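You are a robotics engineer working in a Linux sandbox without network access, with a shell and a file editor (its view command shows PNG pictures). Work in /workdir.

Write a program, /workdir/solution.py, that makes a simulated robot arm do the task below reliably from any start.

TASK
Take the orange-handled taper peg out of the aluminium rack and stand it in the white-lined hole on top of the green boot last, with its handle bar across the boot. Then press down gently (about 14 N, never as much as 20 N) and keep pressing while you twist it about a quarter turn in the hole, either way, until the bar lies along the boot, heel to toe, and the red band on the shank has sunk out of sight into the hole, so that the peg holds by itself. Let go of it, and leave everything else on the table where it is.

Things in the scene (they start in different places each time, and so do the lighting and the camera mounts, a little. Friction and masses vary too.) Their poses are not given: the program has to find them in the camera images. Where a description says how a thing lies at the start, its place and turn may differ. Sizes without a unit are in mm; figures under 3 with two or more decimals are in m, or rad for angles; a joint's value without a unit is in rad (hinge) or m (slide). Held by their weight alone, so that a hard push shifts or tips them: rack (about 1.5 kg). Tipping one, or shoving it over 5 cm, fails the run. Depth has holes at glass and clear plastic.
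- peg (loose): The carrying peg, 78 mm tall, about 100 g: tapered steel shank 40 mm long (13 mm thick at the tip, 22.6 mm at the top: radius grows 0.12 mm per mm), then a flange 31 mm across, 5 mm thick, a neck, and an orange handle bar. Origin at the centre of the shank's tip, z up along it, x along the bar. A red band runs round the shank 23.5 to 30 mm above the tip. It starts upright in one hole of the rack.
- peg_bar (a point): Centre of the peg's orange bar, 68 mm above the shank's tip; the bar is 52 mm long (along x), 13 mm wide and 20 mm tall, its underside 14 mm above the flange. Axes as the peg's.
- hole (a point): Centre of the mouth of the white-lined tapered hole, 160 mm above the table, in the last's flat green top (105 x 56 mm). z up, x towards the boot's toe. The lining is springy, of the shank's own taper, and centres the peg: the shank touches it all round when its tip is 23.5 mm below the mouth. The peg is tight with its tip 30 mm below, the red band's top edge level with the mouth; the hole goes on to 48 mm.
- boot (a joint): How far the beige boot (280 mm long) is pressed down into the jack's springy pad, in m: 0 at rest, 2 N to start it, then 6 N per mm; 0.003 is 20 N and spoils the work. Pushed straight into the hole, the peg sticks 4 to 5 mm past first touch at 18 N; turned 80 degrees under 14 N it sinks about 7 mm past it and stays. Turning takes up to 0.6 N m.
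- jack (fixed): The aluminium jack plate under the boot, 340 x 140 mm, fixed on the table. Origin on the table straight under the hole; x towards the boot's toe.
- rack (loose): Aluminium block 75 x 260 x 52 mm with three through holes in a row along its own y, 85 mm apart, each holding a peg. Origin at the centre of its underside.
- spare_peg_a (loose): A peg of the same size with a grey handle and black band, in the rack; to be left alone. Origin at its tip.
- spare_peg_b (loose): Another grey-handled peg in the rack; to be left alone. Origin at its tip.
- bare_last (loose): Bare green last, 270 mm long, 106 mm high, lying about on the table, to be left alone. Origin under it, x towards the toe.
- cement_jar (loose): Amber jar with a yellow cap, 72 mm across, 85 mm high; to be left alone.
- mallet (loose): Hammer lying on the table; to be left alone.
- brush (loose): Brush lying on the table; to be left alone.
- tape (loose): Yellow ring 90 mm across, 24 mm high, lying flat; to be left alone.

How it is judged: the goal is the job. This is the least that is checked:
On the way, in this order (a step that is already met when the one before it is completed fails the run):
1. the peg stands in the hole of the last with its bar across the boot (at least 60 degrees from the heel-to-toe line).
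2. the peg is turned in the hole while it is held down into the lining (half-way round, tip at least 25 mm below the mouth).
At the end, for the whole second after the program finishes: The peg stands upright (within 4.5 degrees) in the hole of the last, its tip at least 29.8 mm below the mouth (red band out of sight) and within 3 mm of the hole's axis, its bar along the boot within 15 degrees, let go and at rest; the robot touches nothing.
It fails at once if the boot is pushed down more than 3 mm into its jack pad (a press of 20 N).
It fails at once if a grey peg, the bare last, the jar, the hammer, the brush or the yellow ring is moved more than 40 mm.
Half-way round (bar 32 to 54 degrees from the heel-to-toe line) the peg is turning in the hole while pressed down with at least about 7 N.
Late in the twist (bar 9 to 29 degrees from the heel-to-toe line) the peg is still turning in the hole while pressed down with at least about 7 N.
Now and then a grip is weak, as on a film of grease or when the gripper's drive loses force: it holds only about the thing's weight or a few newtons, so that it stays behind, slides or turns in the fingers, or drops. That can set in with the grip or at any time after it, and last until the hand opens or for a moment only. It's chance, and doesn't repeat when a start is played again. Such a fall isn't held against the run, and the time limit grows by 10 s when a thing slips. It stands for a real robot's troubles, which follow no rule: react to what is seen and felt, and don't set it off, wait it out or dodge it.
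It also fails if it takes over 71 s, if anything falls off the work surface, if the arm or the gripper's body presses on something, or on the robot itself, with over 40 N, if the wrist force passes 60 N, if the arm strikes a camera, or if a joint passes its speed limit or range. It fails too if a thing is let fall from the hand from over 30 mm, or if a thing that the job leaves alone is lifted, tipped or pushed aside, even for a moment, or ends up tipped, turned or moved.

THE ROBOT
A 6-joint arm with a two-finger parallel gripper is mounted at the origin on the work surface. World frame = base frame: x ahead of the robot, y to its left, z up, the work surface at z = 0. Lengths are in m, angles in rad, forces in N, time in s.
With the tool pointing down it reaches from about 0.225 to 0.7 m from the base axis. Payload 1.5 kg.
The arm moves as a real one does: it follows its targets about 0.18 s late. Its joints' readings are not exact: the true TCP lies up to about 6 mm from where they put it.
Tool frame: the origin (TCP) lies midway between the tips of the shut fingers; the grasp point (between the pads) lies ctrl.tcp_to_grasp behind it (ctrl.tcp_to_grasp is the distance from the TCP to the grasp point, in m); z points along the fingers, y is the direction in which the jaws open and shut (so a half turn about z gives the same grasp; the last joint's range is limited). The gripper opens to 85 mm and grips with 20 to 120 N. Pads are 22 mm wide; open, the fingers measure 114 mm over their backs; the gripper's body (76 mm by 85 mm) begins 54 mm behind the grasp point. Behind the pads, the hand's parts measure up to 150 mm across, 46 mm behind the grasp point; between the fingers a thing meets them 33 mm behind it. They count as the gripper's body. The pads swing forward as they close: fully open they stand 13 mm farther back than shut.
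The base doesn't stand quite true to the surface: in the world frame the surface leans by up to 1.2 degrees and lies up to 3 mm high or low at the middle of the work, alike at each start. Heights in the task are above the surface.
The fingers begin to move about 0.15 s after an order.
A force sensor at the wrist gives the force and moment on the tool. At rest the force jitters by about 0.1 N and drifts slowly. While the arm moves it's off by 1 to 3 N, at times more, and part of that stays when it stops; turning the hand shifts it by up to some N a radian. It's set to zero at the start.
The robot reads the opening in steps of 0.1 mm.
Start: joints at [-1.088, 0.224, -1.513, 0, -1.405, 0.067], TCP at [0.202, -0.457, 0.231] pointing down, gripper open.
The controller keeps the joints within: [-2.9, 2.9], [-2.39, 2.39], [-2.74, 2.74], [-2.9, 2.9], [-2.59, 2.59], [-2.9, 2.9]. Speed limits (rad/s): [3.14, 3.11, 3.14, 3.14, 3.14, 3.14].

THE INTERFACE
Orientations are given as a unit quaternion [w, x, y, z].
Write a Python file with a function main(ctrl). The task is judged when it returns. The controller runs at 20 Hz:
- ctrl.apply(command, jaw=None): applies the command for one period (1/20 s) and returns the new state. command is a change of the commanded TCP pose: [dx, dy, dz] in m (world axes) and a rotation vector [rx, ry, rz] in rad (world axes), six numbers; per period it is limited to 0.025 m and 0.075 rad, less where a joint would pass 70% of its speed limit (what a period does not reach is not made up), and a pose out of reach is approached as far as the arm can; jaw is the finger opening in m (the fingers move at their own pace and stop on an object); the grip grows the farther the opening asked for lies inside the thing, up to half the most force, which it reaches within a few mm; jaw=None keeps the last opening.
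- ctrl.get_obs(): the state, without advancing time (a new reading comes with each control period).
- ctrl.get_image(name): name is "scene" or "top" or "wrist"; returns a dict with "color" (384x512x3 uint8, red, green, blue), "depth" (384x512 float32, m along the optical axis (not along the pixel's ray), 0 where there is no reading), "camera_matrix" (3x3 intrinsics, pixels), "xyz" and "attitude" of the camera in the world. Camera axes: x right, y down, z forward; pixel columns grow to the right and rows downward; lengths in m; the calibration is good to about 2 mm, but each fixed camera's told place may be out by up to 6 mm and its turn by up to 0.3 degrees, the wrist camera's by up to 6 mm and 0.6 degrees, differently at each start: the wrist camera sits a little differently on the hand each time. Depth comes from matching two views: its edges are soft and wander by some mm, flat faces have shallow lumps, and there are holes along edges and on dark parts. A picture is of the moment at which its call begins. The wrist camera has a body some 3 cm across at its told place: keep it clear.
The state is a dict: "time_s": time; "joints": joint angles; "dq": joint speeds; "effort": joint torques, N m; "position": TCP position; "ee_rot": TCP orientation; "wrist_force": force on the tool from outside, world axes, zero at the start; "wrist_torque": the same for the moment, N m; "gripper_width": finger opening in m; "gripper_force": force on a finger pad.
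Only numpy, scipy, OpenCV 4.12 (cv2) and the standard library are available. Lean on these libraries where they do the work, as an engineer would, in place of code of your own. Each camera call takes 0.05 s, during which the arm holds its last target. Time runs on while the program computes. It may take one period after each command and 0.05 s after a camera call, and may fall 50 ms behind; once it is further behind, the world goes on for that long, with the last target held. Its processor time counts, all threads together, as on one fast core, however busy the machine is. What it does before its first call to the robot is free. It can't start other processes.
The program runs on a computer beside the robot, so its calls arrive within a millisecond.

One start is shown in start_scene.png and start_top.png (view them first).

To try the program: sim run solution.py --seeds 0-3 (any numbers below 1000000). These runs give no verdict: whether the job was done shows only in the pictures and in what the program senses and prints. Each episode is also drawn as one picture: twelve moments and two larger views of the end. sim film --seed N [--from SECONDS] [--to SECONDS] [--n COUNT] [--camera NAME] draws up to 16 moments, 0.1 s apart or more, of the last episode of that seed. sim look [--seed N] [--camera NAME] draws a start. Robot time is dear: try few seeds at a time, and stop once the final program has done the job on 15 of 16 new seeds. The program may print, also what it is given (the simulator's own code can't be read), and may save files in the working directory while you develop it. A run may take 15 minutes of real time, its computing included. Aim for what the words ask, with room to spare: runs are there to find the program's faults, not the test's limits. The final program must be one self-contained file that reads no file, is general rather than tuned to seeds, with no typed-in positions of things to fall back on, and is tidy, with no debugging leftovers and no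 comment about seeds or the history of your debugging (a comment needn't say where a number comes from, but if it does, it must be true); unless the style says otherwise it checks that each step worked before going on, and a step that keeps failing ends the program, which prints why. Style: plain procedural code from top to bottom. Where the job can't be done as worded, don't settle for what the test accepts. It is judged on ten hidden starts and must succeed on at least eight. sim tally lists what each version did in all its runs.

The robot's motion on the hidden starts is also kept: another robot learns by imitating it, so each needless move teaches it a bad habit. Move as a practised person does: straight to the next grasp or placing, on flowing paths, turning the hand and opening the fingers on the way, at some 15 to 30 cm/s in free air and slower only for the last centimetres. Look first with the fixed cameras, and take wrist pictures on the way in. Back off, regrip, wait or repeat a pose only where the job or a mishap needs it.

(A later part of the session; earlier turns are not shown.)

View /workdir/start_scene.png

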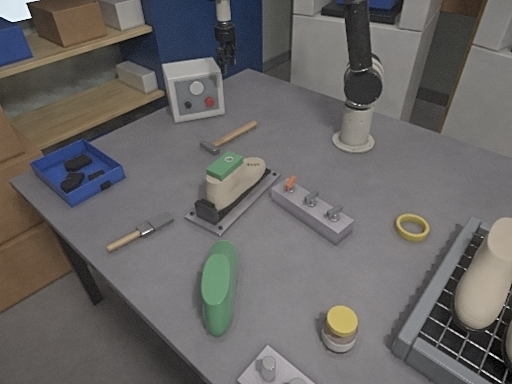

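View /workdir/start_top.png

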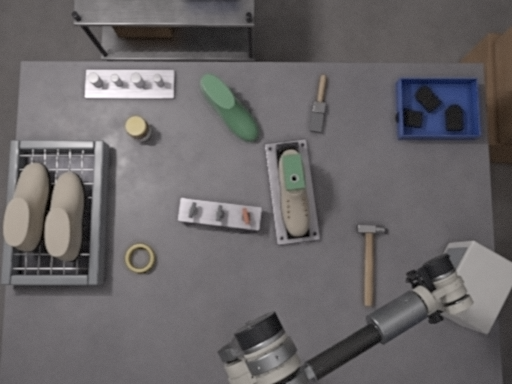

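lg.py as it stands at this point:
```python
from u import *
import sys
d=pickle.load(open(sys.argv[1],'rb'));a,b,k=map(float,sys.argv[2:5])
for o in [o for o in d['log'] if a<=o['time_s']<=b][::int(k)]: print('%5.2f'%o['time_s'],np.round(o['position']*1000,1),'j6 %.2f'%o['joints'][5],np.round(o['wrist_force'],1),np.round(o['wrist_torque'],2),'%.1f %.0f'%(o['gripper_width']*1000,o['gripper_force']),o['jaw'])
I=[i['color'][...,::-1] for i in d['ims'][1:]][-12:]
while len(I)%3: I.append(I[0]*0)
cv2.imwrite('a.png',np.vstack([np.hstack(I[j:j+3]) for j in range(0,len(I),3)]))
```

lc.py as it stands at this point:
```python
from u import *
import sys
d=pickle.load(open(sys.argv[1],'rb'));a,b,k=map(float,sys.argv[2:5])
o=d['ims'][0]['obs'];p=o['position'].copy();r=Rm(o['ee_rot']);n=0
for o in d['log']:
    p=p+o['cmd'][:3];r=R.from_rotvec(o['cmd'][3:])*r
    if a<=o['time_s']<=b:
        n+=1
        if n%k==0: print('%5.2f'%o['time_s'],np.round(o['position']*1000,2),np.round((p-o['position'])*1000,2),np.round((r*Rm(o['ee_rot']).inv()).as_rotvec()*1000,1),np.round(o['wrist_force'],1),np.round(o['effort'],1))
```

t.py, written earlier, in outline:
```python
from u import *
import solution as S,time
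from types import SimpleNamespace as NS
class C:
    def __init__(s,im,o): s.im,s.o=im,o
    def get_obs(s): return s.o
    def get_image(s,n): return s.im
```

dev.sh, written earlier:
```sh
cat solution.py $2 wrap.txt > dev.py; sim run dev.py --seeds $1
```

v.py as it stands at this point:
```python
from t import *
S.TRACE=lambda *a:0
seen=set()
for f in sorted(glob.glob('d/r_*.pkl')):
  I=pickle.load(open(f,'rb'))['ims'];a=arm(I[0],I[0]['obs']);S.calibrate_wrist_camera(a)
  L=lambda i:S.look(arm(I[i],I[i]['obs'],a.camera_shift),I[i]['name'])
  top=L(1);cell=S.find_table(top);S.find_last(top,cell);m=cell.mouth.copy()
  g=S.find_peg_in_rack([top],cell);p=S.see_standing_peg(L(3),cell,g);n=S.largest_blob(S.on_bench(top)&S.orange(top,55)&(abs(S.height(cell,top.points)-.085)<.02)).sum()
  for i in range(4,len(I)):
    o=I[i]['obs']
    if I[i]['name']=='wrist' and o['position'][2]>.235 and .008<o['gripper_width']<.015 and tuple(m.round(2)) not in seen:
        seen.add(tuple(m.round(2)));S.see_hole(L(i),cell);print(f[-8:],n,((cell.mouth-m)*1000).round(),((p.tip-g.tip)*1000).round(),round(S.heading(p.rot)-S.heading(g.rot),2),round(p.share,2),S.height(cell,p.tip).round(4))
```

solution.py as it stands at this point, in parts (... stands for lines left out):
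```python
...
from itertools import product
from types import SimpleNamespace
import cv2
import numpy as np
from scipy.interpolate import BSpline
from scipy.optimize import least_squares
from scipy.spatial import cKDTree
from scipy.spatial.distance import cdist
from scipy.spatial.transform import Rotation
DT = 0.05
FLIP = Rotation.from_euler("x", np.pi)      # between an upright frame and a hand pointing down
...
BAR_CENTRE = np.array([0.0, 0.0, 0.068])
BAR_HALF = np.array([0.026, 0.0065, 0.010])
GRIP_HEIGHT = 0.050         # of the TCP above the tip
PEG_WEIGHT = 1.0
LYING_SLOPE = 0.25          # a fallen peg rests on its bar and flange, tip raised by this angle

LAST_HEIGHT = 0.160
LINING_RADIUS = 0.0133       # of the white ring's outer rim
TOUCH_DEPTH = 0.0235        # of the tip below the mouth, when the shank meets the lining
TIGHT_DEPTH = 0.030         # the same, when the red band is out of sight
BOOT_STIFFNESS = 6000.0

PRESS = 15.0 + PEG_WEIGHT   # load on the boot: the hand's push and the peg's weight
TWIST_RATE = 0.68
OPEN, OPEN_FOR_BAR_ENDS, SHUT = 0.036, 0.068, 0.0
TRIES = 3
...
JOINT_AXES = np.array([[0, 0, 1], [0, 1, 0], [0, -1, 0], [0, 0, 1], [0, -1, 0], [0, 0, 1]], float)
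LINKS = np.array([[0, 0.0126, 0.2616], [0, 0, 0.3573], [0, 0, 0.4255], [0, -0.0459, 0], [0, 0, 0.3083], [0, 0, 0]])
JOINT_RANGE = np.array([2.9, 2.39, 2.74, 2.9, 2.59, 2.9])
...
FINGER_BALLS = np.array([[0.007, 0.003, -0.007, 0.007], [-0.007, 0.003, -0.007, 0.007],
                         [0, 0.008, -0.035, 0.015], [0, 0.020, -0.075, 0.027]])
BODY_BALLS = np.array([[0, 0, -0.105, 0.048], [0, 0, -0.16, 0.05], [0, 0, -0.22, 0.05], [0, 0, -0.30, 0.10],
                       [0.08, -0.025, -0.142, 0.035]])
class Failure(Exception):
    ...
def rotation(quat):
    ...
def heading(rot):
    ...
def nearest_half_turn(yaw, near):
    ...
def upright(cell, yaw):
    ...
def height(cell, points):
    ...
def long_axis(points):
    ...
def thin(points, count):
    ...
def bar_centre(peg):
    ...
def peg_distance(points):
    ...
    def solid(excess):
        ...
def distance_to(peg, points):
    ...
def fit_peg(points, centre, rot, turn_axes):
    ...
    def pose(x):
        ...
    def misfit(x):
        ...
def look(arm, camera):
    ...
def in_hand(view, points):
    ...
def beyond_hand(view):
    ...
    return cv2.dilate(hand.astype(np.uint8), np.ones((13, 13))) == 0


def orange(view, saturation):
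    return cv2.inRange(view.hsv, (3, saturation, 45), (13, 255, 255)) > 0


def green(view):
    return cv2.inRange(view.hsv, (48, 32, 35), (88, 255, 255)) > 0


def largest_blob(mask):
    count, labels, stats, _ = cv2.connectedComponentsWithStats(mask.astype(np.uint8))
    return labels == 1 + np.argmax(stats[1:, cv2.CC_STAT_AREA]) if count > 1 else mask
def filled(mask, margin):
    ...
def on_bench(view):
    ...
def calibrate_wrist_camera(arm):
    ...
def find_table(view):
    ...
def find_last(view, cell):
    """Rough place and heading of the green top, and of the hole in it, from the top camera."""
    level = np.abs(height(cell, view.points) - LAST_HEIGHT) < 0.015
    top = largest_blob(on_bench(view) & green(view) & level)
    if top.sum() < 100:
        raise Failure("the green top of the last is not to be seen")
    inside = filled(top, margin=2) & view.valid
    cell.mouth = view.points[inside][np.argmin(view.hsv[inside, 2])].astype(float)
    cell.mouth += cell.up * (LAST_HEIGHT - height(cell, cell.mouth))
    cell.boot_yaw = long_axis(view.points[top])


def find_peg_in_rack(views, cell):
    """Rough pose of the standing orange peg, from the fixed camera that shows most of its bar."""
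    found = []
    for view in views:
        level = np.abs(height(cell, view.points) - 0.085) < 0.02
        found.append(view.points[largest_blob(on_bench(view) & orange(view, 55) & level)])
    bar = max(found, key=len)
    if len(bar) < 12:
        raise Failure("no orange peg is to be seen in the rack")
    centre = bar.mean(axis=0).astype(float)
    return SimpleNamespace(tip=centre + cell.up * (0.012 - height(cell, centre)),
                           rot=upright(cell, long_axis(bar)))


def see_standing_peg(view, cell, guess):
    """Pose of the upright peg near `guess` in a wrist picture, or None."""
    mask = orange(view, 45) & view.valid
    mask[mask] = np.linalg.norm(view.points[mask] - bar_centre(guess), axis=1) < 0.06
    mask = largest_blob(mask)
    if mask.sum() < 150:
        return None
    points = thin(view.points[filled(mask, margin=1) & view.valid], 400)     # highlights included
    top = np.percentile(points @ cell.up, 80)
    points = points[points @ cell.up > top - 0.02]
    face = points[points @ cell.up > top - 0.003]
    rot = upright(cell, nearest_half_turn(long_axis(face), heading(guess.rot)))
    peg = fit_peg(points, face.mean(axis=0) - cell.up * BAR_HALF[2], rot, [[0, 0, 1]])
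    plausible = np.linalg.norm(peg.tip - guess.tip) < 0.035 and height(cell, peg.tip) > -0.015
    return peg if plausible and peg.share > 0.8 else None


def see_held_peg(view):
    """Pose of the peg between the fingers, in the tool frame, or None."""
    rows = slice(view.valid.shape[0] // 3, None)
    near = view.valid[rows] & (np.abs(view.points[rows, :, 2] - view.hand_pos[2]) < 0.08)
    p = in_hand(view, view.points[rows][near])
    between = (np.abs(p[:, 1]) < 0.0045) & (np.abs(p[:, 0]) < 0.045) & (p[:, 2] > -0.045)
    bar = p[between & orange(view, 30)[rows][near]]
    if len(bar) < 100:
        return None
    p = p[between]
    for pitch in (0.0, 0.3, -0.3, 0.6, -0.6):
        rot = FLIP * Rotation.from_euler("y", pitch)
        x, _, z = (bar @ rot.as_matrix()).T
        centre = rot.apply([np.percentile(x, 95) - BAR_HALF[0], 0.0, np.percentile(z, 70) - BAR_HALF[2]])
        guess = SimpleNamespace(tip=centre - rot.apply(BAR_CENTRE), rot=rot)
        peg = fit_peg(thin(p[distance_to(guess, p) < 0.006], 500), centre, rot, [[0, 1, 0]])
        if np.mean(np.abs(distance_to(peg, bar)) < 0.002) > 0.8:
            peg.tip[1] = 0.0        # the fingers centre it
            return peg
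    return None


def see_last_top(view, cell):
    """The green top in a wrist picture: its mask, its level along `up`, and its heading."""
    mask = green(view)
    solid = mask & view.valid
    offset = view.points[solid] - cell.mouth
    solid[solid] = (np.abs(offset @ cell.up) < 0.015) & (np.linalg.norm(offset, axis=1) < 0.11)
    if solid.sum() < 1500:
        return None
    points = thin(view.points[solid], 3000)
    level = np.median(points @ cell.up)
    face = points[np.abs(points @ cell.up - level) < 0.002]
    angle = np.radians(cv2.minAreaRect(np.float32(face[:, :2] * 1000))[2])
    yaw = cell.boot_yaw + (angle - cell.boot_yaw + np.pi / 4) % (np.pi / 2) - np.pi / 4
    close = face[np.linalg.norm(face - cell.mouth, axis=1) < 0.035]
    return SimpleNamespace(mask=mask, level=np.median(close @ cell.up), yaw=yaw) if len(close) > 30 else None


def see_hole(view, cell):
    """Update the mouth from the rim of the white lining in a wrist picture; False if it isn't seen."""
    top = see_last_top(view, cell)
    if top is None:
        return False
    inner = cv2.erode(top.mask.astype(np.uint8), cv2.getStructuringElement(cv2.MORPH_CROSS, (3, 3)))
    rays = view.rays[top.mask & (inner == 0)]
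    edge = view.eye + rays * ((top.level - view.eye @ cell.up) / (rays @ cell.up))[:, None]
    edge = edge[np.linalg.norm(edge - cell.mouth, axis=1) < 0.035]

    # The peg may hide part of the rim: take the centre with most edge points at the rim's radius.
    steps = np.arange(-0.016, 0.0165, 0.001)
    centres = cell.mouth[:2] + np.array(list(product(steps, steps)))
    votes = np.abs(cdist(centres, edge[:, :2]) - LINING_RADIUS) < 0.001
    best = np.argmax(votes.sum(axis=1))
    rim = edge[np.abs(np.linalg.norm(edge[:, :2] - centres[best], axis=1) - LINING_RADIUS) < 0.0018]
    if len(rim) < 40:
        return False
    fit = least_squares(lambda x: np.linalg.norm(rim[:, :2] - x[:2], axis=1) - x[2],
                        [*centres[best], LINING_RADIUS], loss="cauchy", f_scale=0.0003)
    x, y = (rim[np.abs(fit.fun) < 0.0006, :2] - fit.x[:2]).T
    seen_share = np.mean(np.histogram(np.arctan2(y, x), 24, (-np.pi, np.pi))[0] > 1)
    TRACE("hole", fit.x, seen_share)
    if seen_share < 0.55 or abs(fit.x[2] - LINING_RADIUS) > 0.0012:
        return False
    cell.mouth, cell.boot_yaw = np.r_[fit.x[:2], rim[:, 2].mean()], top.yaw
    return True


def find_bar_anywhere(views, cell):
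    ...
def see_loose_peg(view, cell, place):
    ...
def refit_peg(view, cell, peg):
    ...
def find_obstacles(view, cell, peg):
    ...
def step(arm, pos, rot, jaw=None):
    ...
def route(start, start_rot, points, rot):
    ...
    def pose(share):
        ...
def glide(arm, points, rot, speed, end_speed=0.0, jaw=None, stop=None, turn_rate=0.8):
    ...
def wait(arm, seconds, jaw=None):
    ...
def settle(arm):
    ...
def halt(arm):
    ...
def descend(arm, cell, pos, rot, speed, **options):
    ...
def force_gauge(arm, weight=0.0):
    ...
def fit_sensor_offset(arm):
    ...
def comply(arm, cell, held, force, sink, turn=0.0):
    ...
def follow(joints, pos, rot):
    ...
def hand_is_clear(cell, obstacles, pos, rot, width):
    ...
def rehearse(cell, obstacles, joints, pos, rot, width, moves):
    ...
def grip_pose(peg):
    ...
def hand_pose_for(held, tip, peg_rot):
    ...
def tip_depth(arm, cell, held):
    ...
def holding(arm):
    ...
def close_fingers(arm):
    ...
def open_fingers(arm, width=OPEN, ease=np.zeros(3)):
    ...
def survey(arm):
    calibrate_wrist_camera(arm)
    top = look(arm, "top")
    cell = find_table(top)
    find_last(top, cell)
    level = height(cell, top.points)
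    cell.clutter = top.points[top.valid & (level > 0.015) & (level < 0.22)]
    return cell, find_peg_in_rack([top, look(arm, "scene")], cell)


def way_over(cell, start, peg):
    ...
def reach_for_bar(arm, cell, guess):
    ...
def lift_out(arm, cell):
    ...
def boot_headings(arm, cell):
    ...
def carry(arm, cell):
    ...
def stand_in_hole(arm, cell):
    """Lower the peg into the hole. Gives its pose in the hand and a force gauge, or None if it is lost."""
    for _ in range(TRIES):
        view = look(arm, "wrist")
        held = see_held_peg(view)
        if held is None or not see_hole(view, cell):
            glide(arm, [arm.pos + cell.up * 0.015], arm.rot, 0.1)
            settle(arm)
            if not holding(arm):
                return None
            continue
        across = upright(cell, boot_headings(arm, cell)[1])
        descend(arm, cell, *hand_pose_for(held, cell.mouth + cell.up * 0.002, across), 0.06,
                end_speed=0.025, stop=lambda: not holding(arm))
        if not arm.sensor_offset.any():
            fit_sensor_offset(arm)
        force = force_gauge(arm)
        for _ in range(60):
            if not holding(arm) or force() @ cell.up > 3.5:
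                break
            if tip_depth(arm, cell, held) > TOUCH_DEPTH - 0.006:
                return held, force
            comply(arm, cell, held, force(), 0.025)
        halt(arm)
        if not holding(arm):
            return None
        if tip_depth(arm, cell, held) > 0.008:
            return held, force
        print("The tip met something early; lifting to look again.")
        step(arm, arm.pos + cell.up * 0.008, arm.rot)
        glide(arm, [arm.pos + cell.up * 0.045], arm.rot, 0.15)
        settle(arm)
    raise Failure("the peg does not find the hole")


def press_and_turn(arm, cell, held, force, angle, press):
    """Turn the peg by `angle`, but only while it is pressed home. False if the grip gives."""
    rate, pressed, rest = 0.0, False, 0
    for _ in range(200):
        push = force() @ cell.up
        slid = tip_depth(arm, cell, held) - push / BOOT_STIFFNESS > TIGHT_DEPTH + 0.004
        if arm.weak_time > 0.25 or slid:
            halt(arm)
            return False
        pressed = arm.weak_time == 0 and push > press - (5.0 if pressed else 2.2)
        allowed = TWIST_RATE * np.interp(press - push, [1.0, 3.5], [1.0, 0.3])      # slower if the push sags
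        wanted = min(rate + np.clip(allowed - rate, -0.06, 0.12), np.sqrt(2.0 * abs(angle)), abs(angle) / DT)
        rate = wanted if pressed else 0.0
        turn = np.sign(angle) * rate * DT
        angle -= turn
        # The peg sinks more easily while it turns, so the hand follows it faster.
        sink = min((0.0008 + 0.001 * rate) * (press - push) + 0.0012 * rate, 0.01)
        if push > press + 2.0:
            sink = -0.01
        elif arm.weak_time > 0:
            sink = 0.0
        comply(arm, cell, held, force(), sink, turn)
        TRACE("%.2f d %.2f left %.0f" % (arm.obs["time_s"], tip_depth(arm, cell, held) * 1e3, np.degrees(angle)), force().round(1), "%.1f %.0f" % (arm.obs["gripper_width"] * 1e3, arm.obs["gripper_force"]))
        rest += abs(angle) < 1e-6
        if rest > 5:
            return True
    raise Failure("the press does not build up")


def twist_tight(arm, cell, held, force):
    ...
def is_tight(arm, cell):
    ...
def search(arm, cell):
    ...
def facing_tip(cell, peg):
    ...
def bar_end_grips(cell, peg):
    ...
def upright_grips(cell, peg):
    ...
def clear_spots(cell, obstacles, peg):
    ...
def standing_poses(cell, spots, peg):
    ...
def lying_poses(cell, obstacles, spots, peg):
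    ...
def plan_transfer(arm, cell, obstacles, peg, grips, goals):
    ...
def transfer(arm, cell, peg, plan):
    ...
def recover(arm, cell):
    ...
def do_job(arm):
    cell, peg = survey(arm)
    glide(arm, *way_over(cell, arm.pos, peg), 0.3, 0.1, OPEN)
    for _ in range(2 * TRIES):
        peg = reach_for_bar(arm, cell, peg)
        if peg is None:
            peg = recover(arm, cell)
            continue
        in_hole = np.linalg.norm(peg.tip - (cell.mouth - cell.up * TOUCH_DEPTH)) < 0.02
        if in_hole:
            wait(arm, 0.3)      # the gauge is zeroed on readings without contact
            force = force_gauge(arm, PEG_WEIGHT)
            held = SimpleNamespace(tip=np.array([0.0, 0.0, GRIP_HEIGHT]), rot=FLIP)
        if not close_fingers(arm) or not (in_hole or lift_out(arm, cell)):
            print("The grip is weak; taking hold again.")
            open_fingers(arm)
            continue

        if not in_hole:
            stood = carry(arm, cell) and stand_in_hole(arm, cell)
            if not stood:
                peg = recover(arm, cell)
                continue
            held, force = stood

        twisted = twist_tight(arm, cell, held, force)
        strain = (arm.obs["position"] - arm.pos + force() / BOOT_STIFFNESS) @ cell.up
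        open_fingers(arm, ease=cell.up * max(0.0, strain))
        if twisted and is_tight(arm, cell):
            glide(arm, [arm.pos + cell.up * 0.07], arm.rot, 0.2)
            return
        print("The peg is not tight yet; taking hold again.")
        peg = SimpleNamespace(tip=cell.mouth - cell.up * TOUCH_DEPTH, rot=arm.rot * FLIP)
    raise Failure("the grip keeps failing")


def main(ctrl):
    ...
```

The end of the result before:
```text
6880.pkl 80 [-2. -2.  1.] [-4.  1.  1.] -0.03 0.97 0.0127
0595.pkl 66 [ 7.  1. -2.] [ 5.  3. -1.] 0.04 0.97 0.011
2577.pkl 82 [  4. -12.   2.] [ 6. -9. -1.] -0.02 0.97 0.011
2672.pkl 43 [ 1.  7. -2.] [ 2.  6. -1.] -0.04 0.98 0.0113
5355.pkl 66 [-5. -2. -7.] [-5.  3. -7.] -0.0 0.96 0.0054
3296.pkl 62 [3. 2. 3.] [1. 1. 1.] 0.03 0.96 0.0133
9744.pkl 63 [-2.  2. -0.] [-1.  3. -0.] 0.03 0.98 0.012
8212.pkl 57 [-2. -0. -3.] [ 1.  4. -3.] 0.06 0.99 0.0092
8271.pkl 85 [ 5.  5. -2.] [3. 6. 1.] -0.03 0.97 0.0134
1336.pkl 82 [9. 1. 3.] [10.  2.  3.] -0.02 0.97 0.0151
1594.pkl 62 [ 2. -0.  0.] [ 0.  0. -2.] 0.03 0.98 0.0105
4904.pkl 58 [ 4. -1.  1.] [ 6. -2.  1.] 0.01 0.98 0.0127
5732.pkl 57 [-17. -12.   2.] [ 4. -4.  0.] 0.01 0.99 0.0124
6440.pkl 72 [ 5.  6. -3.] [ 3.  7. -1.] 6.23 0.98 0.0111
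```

```bash
cd /workdir; python3 - <<'E'
s=open('solution.py').read()
def rep(a,b):
    global s
    assert s.count(a)==1,(s.count(a),a)
    s=s.replace(a,b)
def between(a,b,new):
    global s
    i=s.index(a);j=s.index(b,i)
    s=s[:i]+new+s[j:]
between("    if top.sum() < 100:","def see_standing_peg",'''    if top.sum() < 100:
        raise Failure("the green top of the last is not to be seen")
    hole = largest_blob(filled(top, margin=1) & ~green(view))
    if not hole.any():
        raise Failure("no hole is to be seen in the last")
    ray = view.rays[hole].mean(axis=0)
    cell.mouth = view.eye + ray * (LAST_HEIGHT - height(cell, view.eye)) / (ray @ cell.up)
    cell.boot_yaw = long_axis(view.points[top])


def find_peg_in_rack(view, cell):
    """Rough pose of the orange peg standing in the rack, from a fixed camera, or None."""
    level = np.abs(height(cell, view.points) - 0.085) < 0.02
    bar = view.points[largest_blob(on_bench(view) & orange(view, 50) & level)]
    if len(bar) < 20:
        return None
    centre = bar.mean(axis=0).astype(float)
    return SimpleNamespace(tip=centre + cell.up * (0.012 - height(cell, centre)),
                           rot=upright(cell, long_axis(bar)))


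''')
rep('''    return cell, find_peg_in_rack([top, look(arm, "scene")], cell)
''','''    peg = find_peg_in_rack(top, cell) or find_peg_in_rack(look(arm, "scene"), cell)
    if peg is None:
        raise Failure("no orange peg is to be seen in the rack")
    return cell, peg
''')
rep('''    for _ in range(2 * TRIES):
        peg = reach_for_bar(arm, cell, peg)
        if peg is None:
            peg = recover(arm, cell)
            continue
''','''    for attempt in range(2 * TRIES):
        guess, peg = peg, reach_for_bar(arm, cell, peg)
        if peg is None:
            peg = recover(arm, cell)
            continue
        if attempt == 0:
            cell.mouth += np.clip(peg.tip - guess.tip, -0.01, 0.01)     # the survey is out alike at peg and hole
''')
rep("            glide(arm, [arm.pos + cell.up * 0.015], arm.rot, 0.1)","            glide(arm, [arm.pos + cell.up * 0.012 - arm.rot.apply([0.01, 0.0, 0.0])], arm.rot, 0.1)")
rep("steps = np.arange(-0.016, 0.0165, 0.001)","steps = np.arange(-0.018, 0.0185, 0.001)")
rep("LINING_RADIUS = 0.0133       #","LINING_RADIUS = 0.013       #")
open('solution.py','w').write(s)
E
sed -i 's/\[top\],cell/top,cell/; s/orange(top,55)/orange(top,50)/' v.py; python3 v.py; sed -i 's/^VERB=4/VERB=14/' wrap.txt; bash dev.sh 14-19
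```

```text
6880.pkl 85 [-1. -1.  1.] [-4.  0.  1.] -0.03 0.97 0.0127
0595.pkl 70 [ 9.  1. -2.] [ 5.  3. -1.] 0.05 0.97 0.011
2577.pkl 85 [  7. -11.   2.] [  7. -10.  -1.] -0.03 0.97 0.011
2672.pkl 48 [ 1.  6. -2.] [ 2.  5. -1.] -0.05 0.98 0.0113
5355.pkl 68 [-6. -1. -7.] [-5.  3. -7.] -0.01 0.96 0.0054
3296.pkl 64 [3. 2. 3.] [2. 1. 1.] 0.03 0.96 0.0133
9744.pkl 69 [ 0.  3. -0.] [-1.  2. -0.] 0.06 0.98 0.012
8212.pkl 61 [ 2.  1. -3.] [ 1.  3. -3.] 0.04 0.99 0.0092
8271.pkl 89 [ 3.  4. -2.] [2. 6. 1.] -0.06 0.97 0.0134
1336.pkl 83 [9. 0. 3.] [10.  2.  3.] -0.01 0.97 0.0151
1594.pkl 64 [ 3. -0.  0.] [ 1.  0. -2.] 0.04 0.98 0.0105
4904.pkl 64 [ 2. -4.  1.] [ 6. -2.  1.] 0.01 0.98 0.0127
5732.pkl 62 [-11.  -2.   2.] [ 4. -4.  0.] 0.02 0.99 0.0124
6440.pkl 73 [ 5.  6. -3.] [ 2.  7. -1.] 6.21 0.98 0.0111
seed 14: ran (15.65 s)
  peaks (forces smoothed over 0.04 s; joint_speed as a share of its limit): {'wrist_N': 15.83, 'joint_speed': 0.31}
  printed:
    hole [ 0.6711 -0.2286  0.0131] 1.0
    9.25 d 26.26 left -90 [0.4 1.  5.6] 12.1 61
    9.95 d 28.79 left -90 [-1.6  1.8 13.2] 12.1 62
    10.65 d 29.90 left -75 [-1.1  1.6 14.6] 12.1 62
    11.35 d 30.98 left -54 [-0.2  1.3 14.5] 12.1 62
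    12.05 d 31.95 left -29 [-0.9  2.3 15.8] 12.1 62
    12.75 d 32.85 left -4 [ 0.1  3.9 16.4] 12.1 62
    held depth 0.030428209379512766 boot 0.002546641262385213 [0.0019 0.     0.0516]
    Tip 30.4 mm below the mouth, bar 1 degrees off the boot's line.
    Done.
    d/r_228224838.pkl
seed 15: ran (19.65 s)
  peaks (forces smoothed over 0.04 s; joint_speed as a share of its limit): {'wrist_N': 16.37, 'joint_speed': 0.37}
  printed:
    The peg is lost; looking for it.
    hole [ 0.5194 -0.2292  0.0133] 0.9166666666666666
    13.65 d 26.10 left -90 [1.5 7.6 7.4] 12.1 61
    14.35 d 28.87 left -90 [-0.6  3.8 14.2] 12.1 62
    15.05 d 30.67 left -67 [-0.6  1.4 16.5] 12.1 62
    15.75 d 31.97 left -40 [-0.6  1.6 16. ] 12.1 62
    16.45 d 32.74 left -13 [ 0.3  1.2 16. ] 12.1 62
    17.15 d 33.03 left 0 [ 0.8  1.1 15.9] 12.1 62
    held depth 0.03045961950855572 boot 0.002501396230768671 [0.0006 0.     0.051 ]
    Tip 30.4 mm below the mouth, bar 1 degrees off the boot's line.
    Done.
    d/r_228284620.pkl
seed 16: ran (14.7 s)
  peaks (forces smoothed over 0.04 s; joint_speed as a share of its limit): {'wrist_N': 15.27, 'joint_speed': 0.26}
  printed:
    hole [ 0.4083 -0.1921  0.0129] 1.0
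    8.85 d 26.46 left 90 [-0.   3.   8.9] 12.1 61
    9.55 d 28.63 left 85 [-0.7  3.4 14.6] 12.1 62
    10.25 d 30.16 left 62 [-0.4  2.7 15.1] 12.1 62
    10.95 d 31.24 left 35 [-0.2  2.5 16.3] 12.1 62
    11.65 d 32.07 left 8 [-0.7 -0.1 15.5] 12.1 62
    12.35 d 32.34 left 0 [-0.9  0.3 16. ] 12.1 62
    held depth 0.030455316264252186 boot 0.001839251047795254 [0.0011 0.     0.0507]
    Tip 30.4 mm below the mouth, bar 2 degrees off the boot's line.
    Done.
    d/r_228222469.pkl
seed 17: ran (15.15 s)
  peaks (forces smoothed over 0.04 s; joint_speed as a share of its limit): {'wrist_N': 16.29, 'joint_speed': 0.51}
  printed:
    hole [ 0.5998 -0.1962  0.0128] 1.0
    9.35 d 26.37 left -90 [-3.7  1.9  7.8] 12.1 61
    10.05 d 29.73 left -83 [-3.   2.2 17. ] 12.1 62
    10.75 d 30.61 left -58 [-1.3  1.4 14.3] 12.1 62
    11.45 d 31.55 left -33 [-1.   1.3 15.5] 12.1 62
    12.15 d 32.33 left -6 [-1.1  1.3 15.6] 12.1 62
    held depth 0.030531093438474793 boot 0.002239855077523223 [0.0009 0.     0.0511]
    Tip 30.5 mm below the mouth, bar 1 degrees off the boot's line.
    Done.
    d/r_228225924.pkl
seed 18: ran (15.15 s)
  peaks (forces smoothed over 0.04 s; joint_speed as a share of its limit): {'wrist_N': 16.03, 'joint_speed': 0.51}
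  printed:
    hole [ 0.4386 -0.3147  0.0129] 1.0
    9.20 d 26.53 left -90 [-0.3  3.6  7.6] 12.1 61
    9.90 d 29.05 left -87 [-1.5  3.  15. ] 12.1 62
    10.60 d 30.40 left -63 [-1.   2.4 14.3] 12.1 62
    11.30 d 31.59 left -39 [-1.2  2.6 16.2] 12.1 62
    12.00 d 32.35 left -11 [-1.1  2.  15.9] 12.1 62
    12.70 d 32.78 left 0 [-0.5  1.2 15.6] 12.1 62
    held depth 0.030522944107047742 boot 0.0024256933856176 [0.001  0.     0.0511]
    Tip 30.6 mm below the mouth, bar 1 degrees off the boot's line.
    Done.
    d/r_228264429.pkl
seed 19: ran (15.25 s)
  peaks (forces smoothed over 0.04 s; joint_speed as a share of its limit): {'wrist_N': 17.51, 'joint_speed': 0.5}
  printed:
    hole [ 0.5611 -0.093   0.0132] 1.0
    9.20 d 26.58 left -90 [-3.4  3.   7.7] 12.1 61
    9.90 d 29.35 left -85 [-2.6  1.9 15.5] 12.1 62
    10.60 d 29.98 left -68 [-2.   1.5 13.9] 12.1 62
    11.30 d 31.65 left -42 [ 2.  -0.1 17.1] 12.1 62
    12.00 d 32.23 left -15 [-1.8 -1.4 15. ] 12.1 62
    12.70 d 32.68 left 0 [ 1.6 -2.2 15.4] 12.1 62
    held depth 0.030521187018664978 boot 0.0022341769569201864 [0.001  0.     0.0511]
    Tip 30.5 mm below the mouth, bar 1 degrees off the boot's line.
    Done.
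    d/r_228267383.pkl
seed 14 drawn, picture: /workdir/pics/film_42_14.png
seed 15 drawn, picture: /workdir/pics/film_42_15.png
seed 16 drawn, picture: /workdir/pics/film_42_16.png
seed 17 drawn, picture: /workdir/pics/film_42_17.png
seed 18 drawn, picture: /workdir/pics/film_42_18.png
seed 19 drawn, picture: /workdir/pics/film_42_19.png
6 run
```

```bash
cd /workdir; python3 lg.py d/r_228284620.pkl 3.8 6.5 2; python3 lc.py d/r_228267383.pkl 10.2 12.8 2; cat > v.py <<'E'
from t import *
T=[]
for f in ('d/r_228284620.pkl','d/r_228267383.pkl','d/r_228222469.pkl'):
  I=pickle.load(open(f,'rb'))['ims'];v=S.look(arm(I[1],I[1]['obs']),'top');cell=S.find_table(v)
  top=S.largest_blob(S.on_bench(v)&S.green(v)&(abs(S.height(cell,v.points)-.16)<.015));y,x=[int(a.mean()) for a in np.nonzero(top)]
  c=lambda a:cv2.resize(a[y-28:y+28,x-28:x+28],None,fx=6,fy=6,interpolation=0)
  T.append(np.hstack([c(I[1]['color'][...,::-1]),c(np.dstack([top*255,S.green(v)*255,(S.filled(top,1)&~S.green(v))*255]).astype('u1')),c(cv2.applyColorMap(v.hsv[...,1]*3,cv2.COLORMAP_TURBO))]))
cv2.imwrite('b.png',np.vstack(T))
E
python3 v.py
```

View /workdir/a.png

View /workdir/b.png

```text
 3.80 [563.2 124.   65.2] j6 -0.09 [-3.  -0.8  0.1] [ 0.03 -0.07  0.06] 36.0 0 0.0
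 3.90 [563.5 124.   65. ] j6 -0.09 [-3.  -0.8  0.2] [ 0.04 -0.09  0.05] 30.0 0 0.0
 4.00 [563.6 124.   64.9] j6 -0.09 [-3.  -0.9  0.2] [ 0.04 -0.09  0.05] 15.2 0 0.0
 4.10 [563.7 124.   65.1] j6 -0.09 [-3.5 -0.2  7.1] [ 0.05 -0.01  0.05] 12.1 61 None
 4.20 [563.7 124.   65.1] j6 -0.09 [-3.5 -0.4  6.9] [ 0.06 -0.02  0.06] 12.1 61 None
 4.30 [562.8 123.7  65.3] j6 -0.09 [-2.8 -1.1 -1.9] [ 0.06 -0.12  0.06] 12.1 60 None
 4.40 [559.5 122.8  73.4] j6 -0.09 [-2.1 -1.  -2.1] [ 0.17 -0.24  0.08] 12.1 60 None
 4.50 [560.7 123.1  91.9] j6 -0.09 [-2.8 -0.9 -0.6] [ 0.05 -0.09  0.06] 12.1 59 None
 4.60 [561.3 123.2 109.3] j6 -0.09 [-2.9 -1.  -1. ] [ 0.05 -0.09  0.06] 13.0 15 None
 4.70 [560.7 122.8 131.1] j6 -0.10 [-2.1 -0.4 -0.8] [ 0.03 -0.07  0.06] 12.9 5 None
 4.80 [561.  120.2 158.7] j6 -0.13 [-1.7  0.  -0.2] [ 0.06 -0.08  0.04] 1.2 0 None
 4.90 [561.1 112.8 186.1] j6 -0.17 [-2.3 -1.8  1.6] [ 0.01 -0.08  0.06] 0.0 0 0.036
 5.00 [561.2 107.  202. ] j6 -0.19 [-2.7 -1.3  1.5] [ 0.01 -0.08  0.05] 6.0 0 0.036
 5.10 [560.2 104.8 206.5] j6 -0.20 [-3.1 -1.5  0.9] [ 0.04 -0.07  0.06] 20.8 0 0.036
 5.20 [559.8 104.3 207.9] j6 -0.21 [-2.6 -1.2  0.3] [ 0.06 -0.07  0.03] 35.1 0 0.036
 5.30 [559.9 104.2 209. ] j6 -0.21 [-2.7 -1.1  0.1] [ 0.04 -0.06  0.05] 36.0 0 0.036
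 5.40 [560.1 104.2 209.9] j6 -0.21 [-2.8 -1.2  0.1] [ 0.05 -0.06  0.07] 36.0 0 0.036
 5.50 [560.2 104.2 210.4] j6 -0.21 [-3.  -1.2  0.1] [ 0.04 -0.07  0.07] 36.0 0 0.036
 5.75 [560.3 104.1 210.9] j6 -0.21 [-3.1 -1.1  0. ] [ 0.04 -0.08  0.06] 36.0 0 0.036
 5.85 [560.  104.1 213.2] j6 -0.21 [-3.4 -1.7 -0.9] [ 0.03 -0.07  0.06] 36.0 0 0.036
 5.95 [559.8 104.3 221.1] j6 -0.20 [-3.1 -1.2 -1.2] [ 0.03 -0.07  0.06] 36.0 0 0.036
 6.05 [560.4 105.5 234.4] j6 -0.15 [-3.1 -1.4  1.7] [-0.01 -0.09  0.04] 36.0 0 0.036
 6.15 [560.5 112.1 238.6] j6 -0.09 [-2.2 -0.5  0.1] [ 0.05 -0.1   0.05] 36.0 0 0.036
 6.25 [560.7 117.5 233.3] j6 -0.02 [-2.  -0.6  1.3] [ 0.05 -0.06  0.06] 36.0 0 0.036
 6.35 [560.  119.9 221.4] j6 0.02 [-2.7 -0.5  0.4] [ 0.04 -0.06  0.03] 36.0 0 0.036
 6.45 [559.7 121.1 209.6] j6 0.05 [-2.5 -1.2  0.7] [ 0.04 -0.08  0.05] 36.0 0 0.036
10.25 [560.6  -91.96 184.81] [-1.42  1.16 -2.99] [  2.3   4.1 -86.4] [-3.5 -0.4 11. ] [ 5.1 -5.8  1.5 -1.4  2.2  0.6]
10.35 [560.64 -91.95 184.78] [-1.48  1.15 -3.42] [  2.4   4.8 -68.8] [-3.7 -0.2 10.7] [ 5.  -4.2  1.3 -1.4  2.4  0.6]
10.45 [560.62 -91.95 184.68] [-1.51  1.18 -3.78] [  2.3   5.4 -50.8] [-3.2  0.1 11.4] [ 5.  -2.9  1.8 -1.5  2.3  0.6]
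10.55 [560.62 -91.95 184.39] [-1.55  1.21 -3.86] [  2.5   5.9 -47.5] [-3.1  0.1 11.7] [ 5.  -1.8  1.6 -1.3  2.4  0.6]
10.65 [560.64 -91.95 184.07] [-1.61  1.24 -3.87] [  2.8   5.9 -57.3] [-3.3  0.5 13.7] [ 4.9 -3.5  1.  -1.2  2.4  0.6]
10.75 [560.66 -91.96 183.78] [-1.67  1.28 -3.78] [  3.5   5.8 -85.3] [-3.5  0.6 14.1] [ 4.7 -2.9  0.8 -1.1  2.3  0.5]
10.85 [560.65 -91.97 183.59] [-1.73  1.33 -3.74] [   4.2    5.8 -105.8] [-3.5  0.7 14.3] [ 4.4 -2.6  0.9 -1.   2.4  0.7]
10.95 [560.68 -91.99 183.38] [-1.78  1.37 -3.65] [   4.8    6.1 -114.4] [-3.2 -0.6 14.6] [ 4.1 -2.6  1.3 -0.8  2.1  0.7]
11.05 [560.7  -92.   183.16] [-1.81  1.36 -3.51] [   5.5    6.3 -117.8] [-1.4 -0.8 14.9] [ 3.7 -2.4  2.  -0.6  1.9  0.7]
11.15 [560.67 -92.   182.94] [-1.77  1.34 -3.31] [   6.1    6.4 -119.3] [-1.4 -0.7 15.3] [ 3.2 -2.2  2.7 -0.3  1.7  0.7]
11.25 [560.68 -92.02 182.73] [-1.76  1.34 -3.05] [   6.7    6.5 -120.1] [-0.5 -1.3 16.2] [ 2.6 -2.   3.8 -0.1  1.5  0.8]
11.35 [560.66 -91.99 182.52] [-1.69  1.28 -2.74] [   7.4    6.6 -120.6] [-0.  -0.1 15.7] [ 2.  -1.8  5.   0.   1.3  0.7]
11.45 [560.63 -92.   182.31] [-1.59  1.27 -2.44] [   8.1    6.6 -121.2] [-0.3 -1.  16.3] [ 1.3 -1.5  6.4  0.2  0.9  0.7]
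11.55 [560.63 -92.03 182.12] [-1.56  1.26 -2.08] [   8.8    6.7 -121.9] [ 0.9 -1.7 16.7] [ 0.7 -1.3  7.8  0.6  0.5  0.8]
11.65 [560.62 -92.04 181.94] [-1.46  1.21 -1.3 ] [   9.6    6.6 -122.4] [ 1.5 -1.5 17. ] [-0.1 -1.1  9.4  0.7  0.1  0.7]
11.75 [560.62 -92.07 181.82] [-1.36  1.16 -0.17] [  10.4    6.7 -122.9] [ 2.3 -2.6 16.5] [-0.8 -1.3 11.9  1.1 -0.5  0.7]
11.85 [560.83 -92.06 181.97] [-1.47  1.05 -0.18] [  11.2    7.  -123.7] [-2.4 -1.8 15. ] [-1.7 -2.2 13.1  1.5 -1.3  0.7]
11.95 [560.86 -92.05 182.01] [-1.53  0.98 -0.31] [  11.9    6.6 -124.4] [-2.7 -1.5 14.3] [-2.5 -3.1 13.6  1.7 -1.4  0.8]
12.05 [560.82 -92.06 182.04] [-1.54  0.92 -0.52] [  12.7    6.1 -125. ] [-2.1 -1.1 13.2] [-3.4 -3.3 13.8  2.  -1.4  0.8]
12.15 [560.82 -92.08 181.96] [-1.56  0.89 -0.69] [  13.4    6.  -120. ] [-3.  -1.8 13.3] [-4.3 -3.4 13.7  2.3 -1.4  0.9]
12.25 [560.85 -92.11 181.88] [-1.65  0.79 -0.86] [  14.1    6.  -110. ] [-1.4 -3.  13.2] [-5.1 -3.3 13.3  2.6 -1.3  0.7]
12.35 [560.82 -92.1  181.8 ] [-1.64  0.65 -0.99] [ 13.7   6.1 -94.6] [-1.5 -2.3 13.4] [-4.4 -3.1 12.7  2.4 -1.   0.8]
12.45 [560.79 -92.18 181.73] [-1.63  0.63 -1.09] [ 13.2   6.3 -77.1] [-1.  -2.6 13.8] [-4.4 -3.  12.3  2.4 -1.   0.7]
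12.55 [560.77 -92.21 181.67] [-1.61  0.56 -1.15] [ 12.8   6.4 -58.8] [-0.5 -2.1 14. ] [-4.6 -2.8 11.9  2.1 -0.8  0.7]
12.65 [560.76 -92.21 181.61] [-1.6   0.49 -1.17] [ 12.3   6.6 -37.6] [-0.  -2.1 13.7] [-4.7 -2.8 11.7  2.3 -0.7  0.7]
12.75 [560.78 -92.25 181.58] [-1.57  0.44 -1.21] [ 12.    6.8 -20.3] [ 1.  -2.2 14.2] [-4.8 -2.6 11.6  2.2 -0.7  0.6]
```

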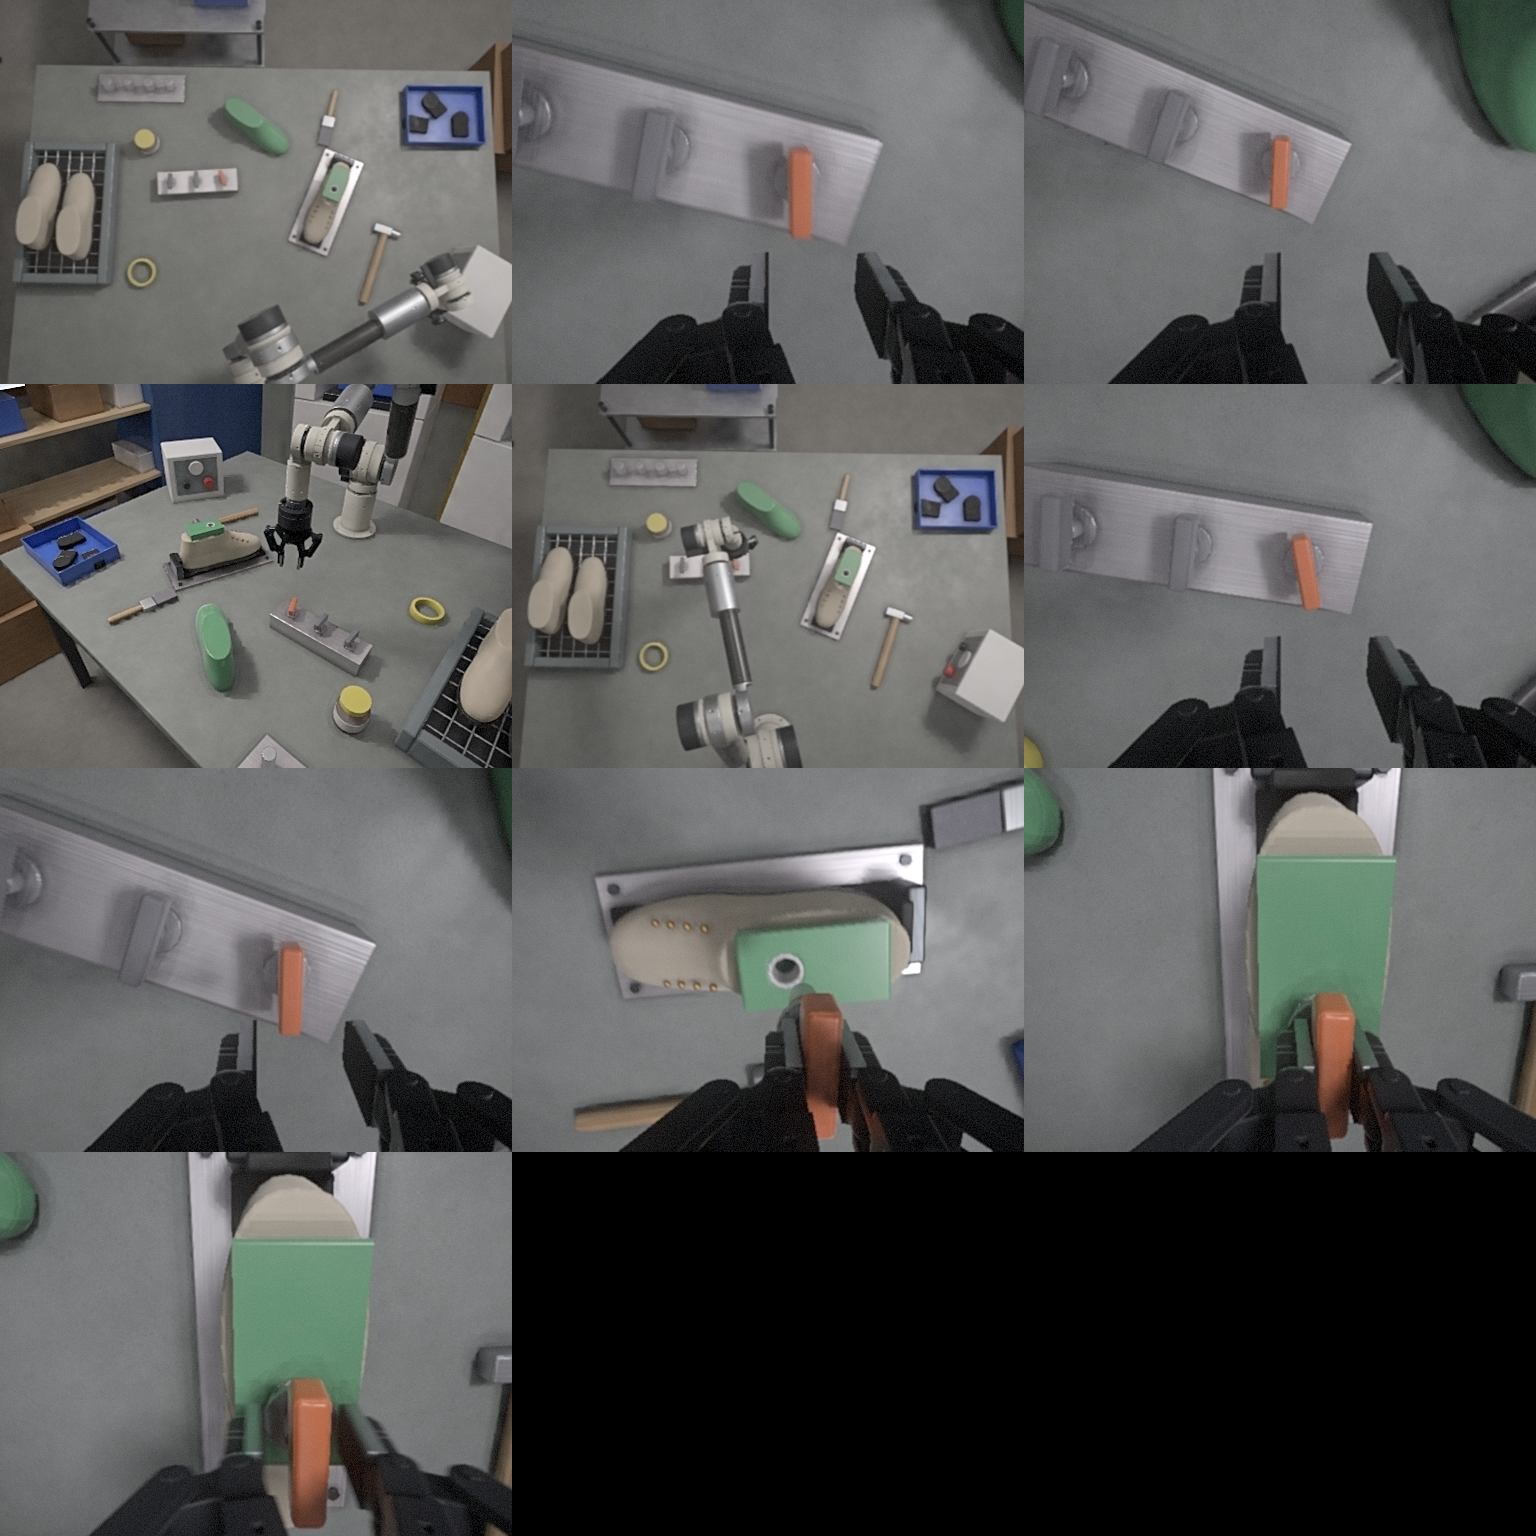

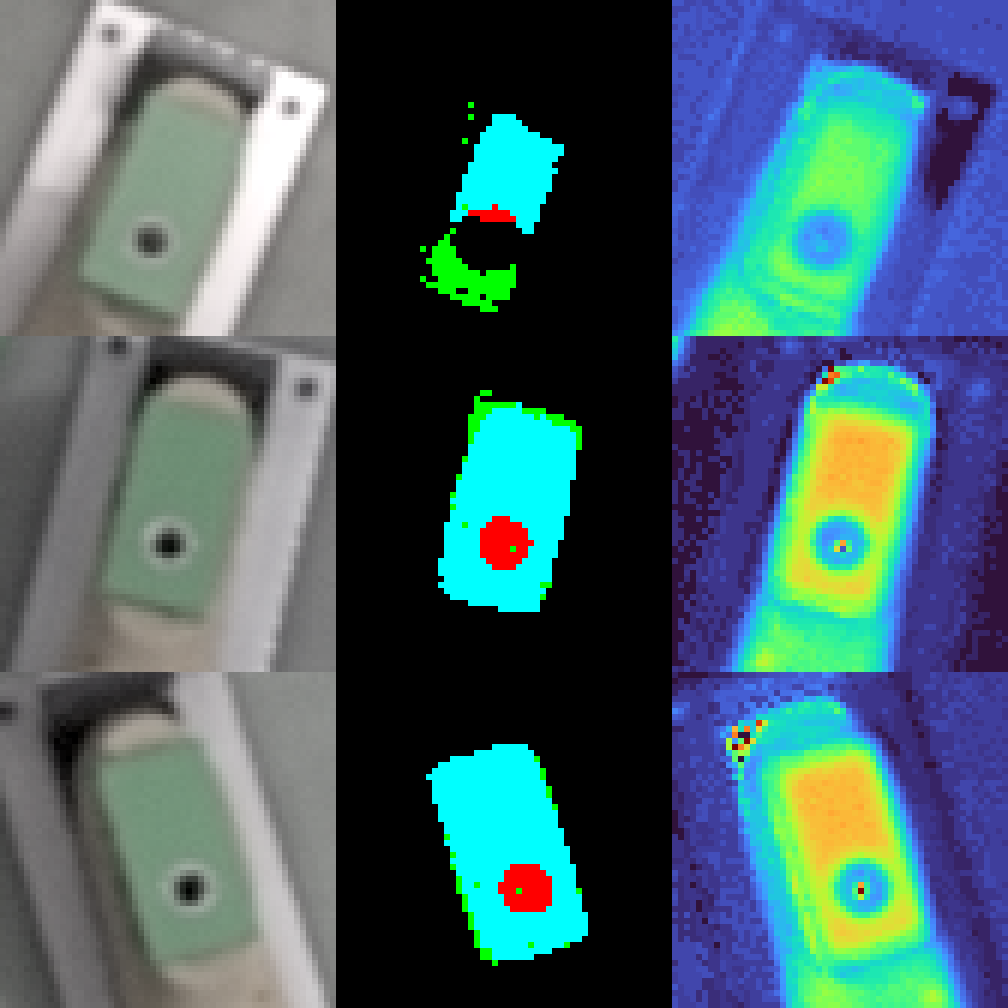

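```bash
cd /workdir; python3 - <<'E'
s=open('solution.py').read()
def rep(a,b):
    global s
    assert s.count(a)==1,(s.count(a),a)
    s=s.replace(a,b)
rep('''def green(view):
    return cv2.inRange(view.hsv, (48, 32, 35), (88, 255, 255)) > 0''','''def green(view, saturation):
    return cv2.inRange(view.hsv, (42, saturation, 35), (90, 255, 255)) > 0''')
rep("on_bench(view) & green(view) & level","on_bench(view) & green(view, 12) & level")
rep('''    hole = largest_blob(filled(top, margin=1) & ~green(view))
    if not hole.any():
        raise Failure("no hole is to be seen in the last")
    ray = view.rays[hole].mean(axis=0)
''','''    inside = filled(top, margin=3)
    ray = view.rays[inside][np.argmin(cv2.blur(view.hsv[..., 2], (3, 3))[inside])]     # the hole is dark
''')
rep('''    mask = green(view)
    solid = mask & view.valid
''','''    solid = green(view, 20) & view.valid
''')
rep('''    points = thin(view.points[solid], 3000)
''','''    mask = green(view, int(0.5 * np.median(view.hsv[solid, 1])))
    points = thin(view.points[solid & mask], 3000)
''')
rep('''            peg.tip[1] = 0.0        # the fingers centre it
''','''            peg.tip[1] = 0.0        # the fingers centre it
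            if (FLIP * peg.rot).magnitude() < 0.03:
                peg.rot = FLIP      # the hole will straighten it, and the hand can turn about its own axis
''')
rep('''    rate, pressed, rest = 0.0, False, 0
    for _ in range(200):
        push = force() @ cell.up
        slid = tip_depth(arm, cell, held) - push / BOOT_STIFFNESS > TIGHT_DEPTH + 0.004
''','''    rate, pressed, rest, depth = 0.0, False, 0, tip_depth(arm, cell, held)
    for _ in range(200):
        push, last_depth, depth = force() @ cell.up, depth, tip_depth(arm, cell, held)
        slid = depth - push / BOOT_STIFFNESS > TIGHT_DEPTH + 0.004
''')
rep('''        sink = min((0.0008 + 0.001 * rate) * (press - push) + 0.0012 * rate, 0.01)
''','''        sink = min(0.0008 * (press - push) + 0.0014 * rate, 0.01)
        if pressed:
            sink += 0.8 * (sink - (depth - last_depth) / DT)        # against friction in the joints
''')
open('solution.py','w').write(s)
w=open('wrap.txt').read()
w=w.replace("    _n[0]+=1\n","    _n[0]+=1\n    if 'left' in a[0]: _F.append(a[1][2])\n    if 'held' in a[0]: print('   push',' '.join('%.1f'%f for f in _F[::3]),'MAX',max(_F));_F.clear()\n").replace("_n=[0]","_n=[0];_F=[]").replace("VERB=14","VERB=9999")
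open('wrap.txt','w').write(w)
E
cat > v.py <<'E'
from t import *
S.TRACE=lambda *a:print(a[1][2].round(4),round(a[2],2),end=' ')
seen=set()
for f in sorted(glob.glob('d/r_*.pkl')):
  I=pickle.load(open(f,'rb'))['ims'];a=arm(I[0],I[0]['obs']);S.calibrate_wrist_camera(a)
  L=lambda i:S.look(arm(I[i],I[i]['obs'],a.camera_shift),I[i]['name'])
  top=L(1);cell=S.find_table(top);S.find_last(top,cell);m=cell.mouth.copy();y=cell.boot_yaw
  g=S.find_peg_in_rack(top,cell);p=S.see_standing_peg(L(3 if I[2]['name']=='scene' else 2),cell,g)
  for i in range(3,len(I)):
    o=I[i]['obs']
    if I[i]['name']=='wrist' and o['position'][2]>.235 and .008<o['gripper_width']<.015 and tuple(m.round(2)) not in seen:
        seen.add(tuple(m.round(2)));v=L(i);print(S.see_hole(v,cell),f[-8:],((cell.mouth-m-p.tip+g.tip)*1000).round(),round(y-cell.boot_yaw,2),np.median(v.hsv[S.green(v,20)&(abs(v.points[...,2]-m[2])<.01)],0))
for f in sorted(glob.glob('d/e_*.pkl')):
    I=pickle.load(open(f,'rb'))['ims'];a=arm(I[0],I[0]['obs']);S.calibrate_wrist_camera(a)
    for i in I[10:14]: print(S.see_held_peg(S.look(arm(i,i['obs'],a.camera_shift),'wrist')).tip)
E
python3 v.py; bash dev.sh 17-20 | grep -v drawn
```

```text
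0.0131 0.96 True 6880.pkl [ 4. -4.  1.] -0.01 [ 69.  69. 151.]
0.0132 1.0 True 0595.pkl [ 4. -1. -1.] -0.01 [ 70.  68. 161.]
0.0128 1.0 True 2577.pkl [ 2. -2.  3.] 0.01 [ 69.  65. 131.]
0.013 1.0 True 2672.pkl [ 1.  1. -2.] 0.01 [ 69.  65. 145.]
0.013 1.0 True 5355.pkl [-1. -7. -0.] 0.01 [ 70.  66. 165.]
0.0131 0.71 True 3296.pkl [ 5. -1.  1.] 0.03 [ 68.  72. 139.]
0.0132 1.0 True 9744.pkl [ 1.  1. -0.] 0.03 [ 70.  76. 134.]
0.0131 0.58 True 8212.pkl [ 2. -5. -0.] 0.03 [ 70.  73. 139.]
0.0132 1.0 True 8271.pkl [ 2. -3. -4.] -0.01 [ 69.  68. 152.]
0.0132 1.0 True 1336.pkl [ 2. -4. -0.] 0.0 [ 70.  73. 137.]
0.0131 0.96 True 1594.pkl [ 3. -2.  2.] 0.06 [ 68.  65. 168.]
0.0128 0.92 True 4904.pkl [-3. -1.  1.] 0.04 [ 69.  57. 159.]
0.0129 0.58 True 5732.pkl [-0. -0.  1.] -0.01 [ 70.  53. 159.]
0.0131 1.0 True 6440.pkl [ 4. -2. -2.] 0.05 [ 70.  72. 152.]
0.013 1.0 True 5924.pkl [2. 1. 0.] 0.05 [ 71.  75. 134.]
0.0131 1.0 True 4429.pkl [ 2. -1.  1.] 0.06 [ 69.  71. 147.]
0.013 1.0 True 7383.pkl [-1.  0.  1.] 0.01 [ 71.  57. 159.]
[-0.0002  0.      0.058 ]
[-0.0009  0.      0.058 ]
[-0.0011  0.      0.058 ]
[-0.001   0.      0.0581]
[0.0009 0.     0.0577]
[-0.0001  0.      0.0577]
[0.0001 0.     0.0577]
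[0.0001 0.     0.0577]
seed 17: ran (15.0 s)
  peaks (forces smoothed over 0.04 s; joint_speed as a share of its limit): {'wrist_N': 16.23, 'joint_speed': 0.51}
  printed:
    hole [ 0.5999 -0.1963  0.0131] 0.9583333333333334
       push 0.3 1.4 2.8 5.5 8.5 11.2 13.6 15.3 16.7 16.5 16.9 16.8 15.4 14.1 14.9 15.3 15.5 15.4 16.0 15.7 15.9 15.8 16.3 15.5 15.4 15.2 16.3 MAX 17.4
    held depth 0.030438867131577396 boot 0.0022013042284120543 [0.0015 0.     0.0561]
    Tip 30.5 mm below the mouth, bar 1 degrees off the boot's line.
    Done.
    d/r_228391260.pkl
seed 18: ran (15.1 s)
  peaks (forces smoothed over 0.04 s; joint_speed as a share of its limit): {'wrist_N': 16.27, 'joint_speed': 0.52}
  printed:
    hole [ 0.4386 -0.3147  0.0131] 1.0
       push 0.9 1.1 2.2 4.9 7.7 10.3 12.1 13.6 14.5 14.9 14.8 14.5 14.6 14.4 14.7 15.2 14.5 15.0 15.8 16.3 16.6 15.5 15.2 16.0 15.7 15.6 15.5 15.9 MAX 16.6
    held depth 0.030545805716838237 boot 0.002449932399267718 [0.0009 0.     0.051 ]
    Tip 30.6 mm below the mouth, bar 1 degrees off the boot's line.
    Done.
    d/r_228391515.pkl
seed 19: ran (15.0 s)
  peaks (forces smoothed over 0.04 s; joint_speed as a share of its limit): {'wrist_N': 14.78, 'joint_speed': 0.49}
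  printed:
    hole [ 0.5611 -0.0931  0.013 ] 1.0
       push 1.7 1.9 2.8 4.7 7.7 10.3 12.4 14.2 15.4 15.2 15.7 15.0 14.6 14.8 14.4 14.7 15.3 15.7 15.8 15.7 16.2 15.7 15.3 15.3 15.6 15.4 15.2 15.1 MAX 16.3
    held depth 0.03045781517253353 boot 0.0021714474566457143 [0.001  0.     0.0511]
    Tip 30.5 mm below the mouth, bar 0 degrees off the boot's line.
    Done.
    d/r_228392002.pkl
seed 20: ran (14.85 s)
  peaks (forces smoothed over 0.04 s; joint_speed as a share of its limit): {'wrist_N': 15.32, 'joint_speed': 0.25}
  printed:
    hole [ 0.4873 -0.302   0.013 ] 1.0
       push -0.4 0.1 1.9 4.5 7.7 10.4 12.5 14.2 15.2 15.5 15.2 14.8 15.9 15.5 15.4 16.0 15.7 15.7 16.4 15.4 15.4 15.9 15.4 15.4 15.3 15.4 15.1 MAX 16.4
    held depth 0.030180633749129507 boot 0.0022006734263837757 [0.0013 0.     0.0511]
    Tip 30.2 mm below the mouth, bar 2 degrees off the boot's line.
    Done.
    d/r_228391367.pkl
4 run
```

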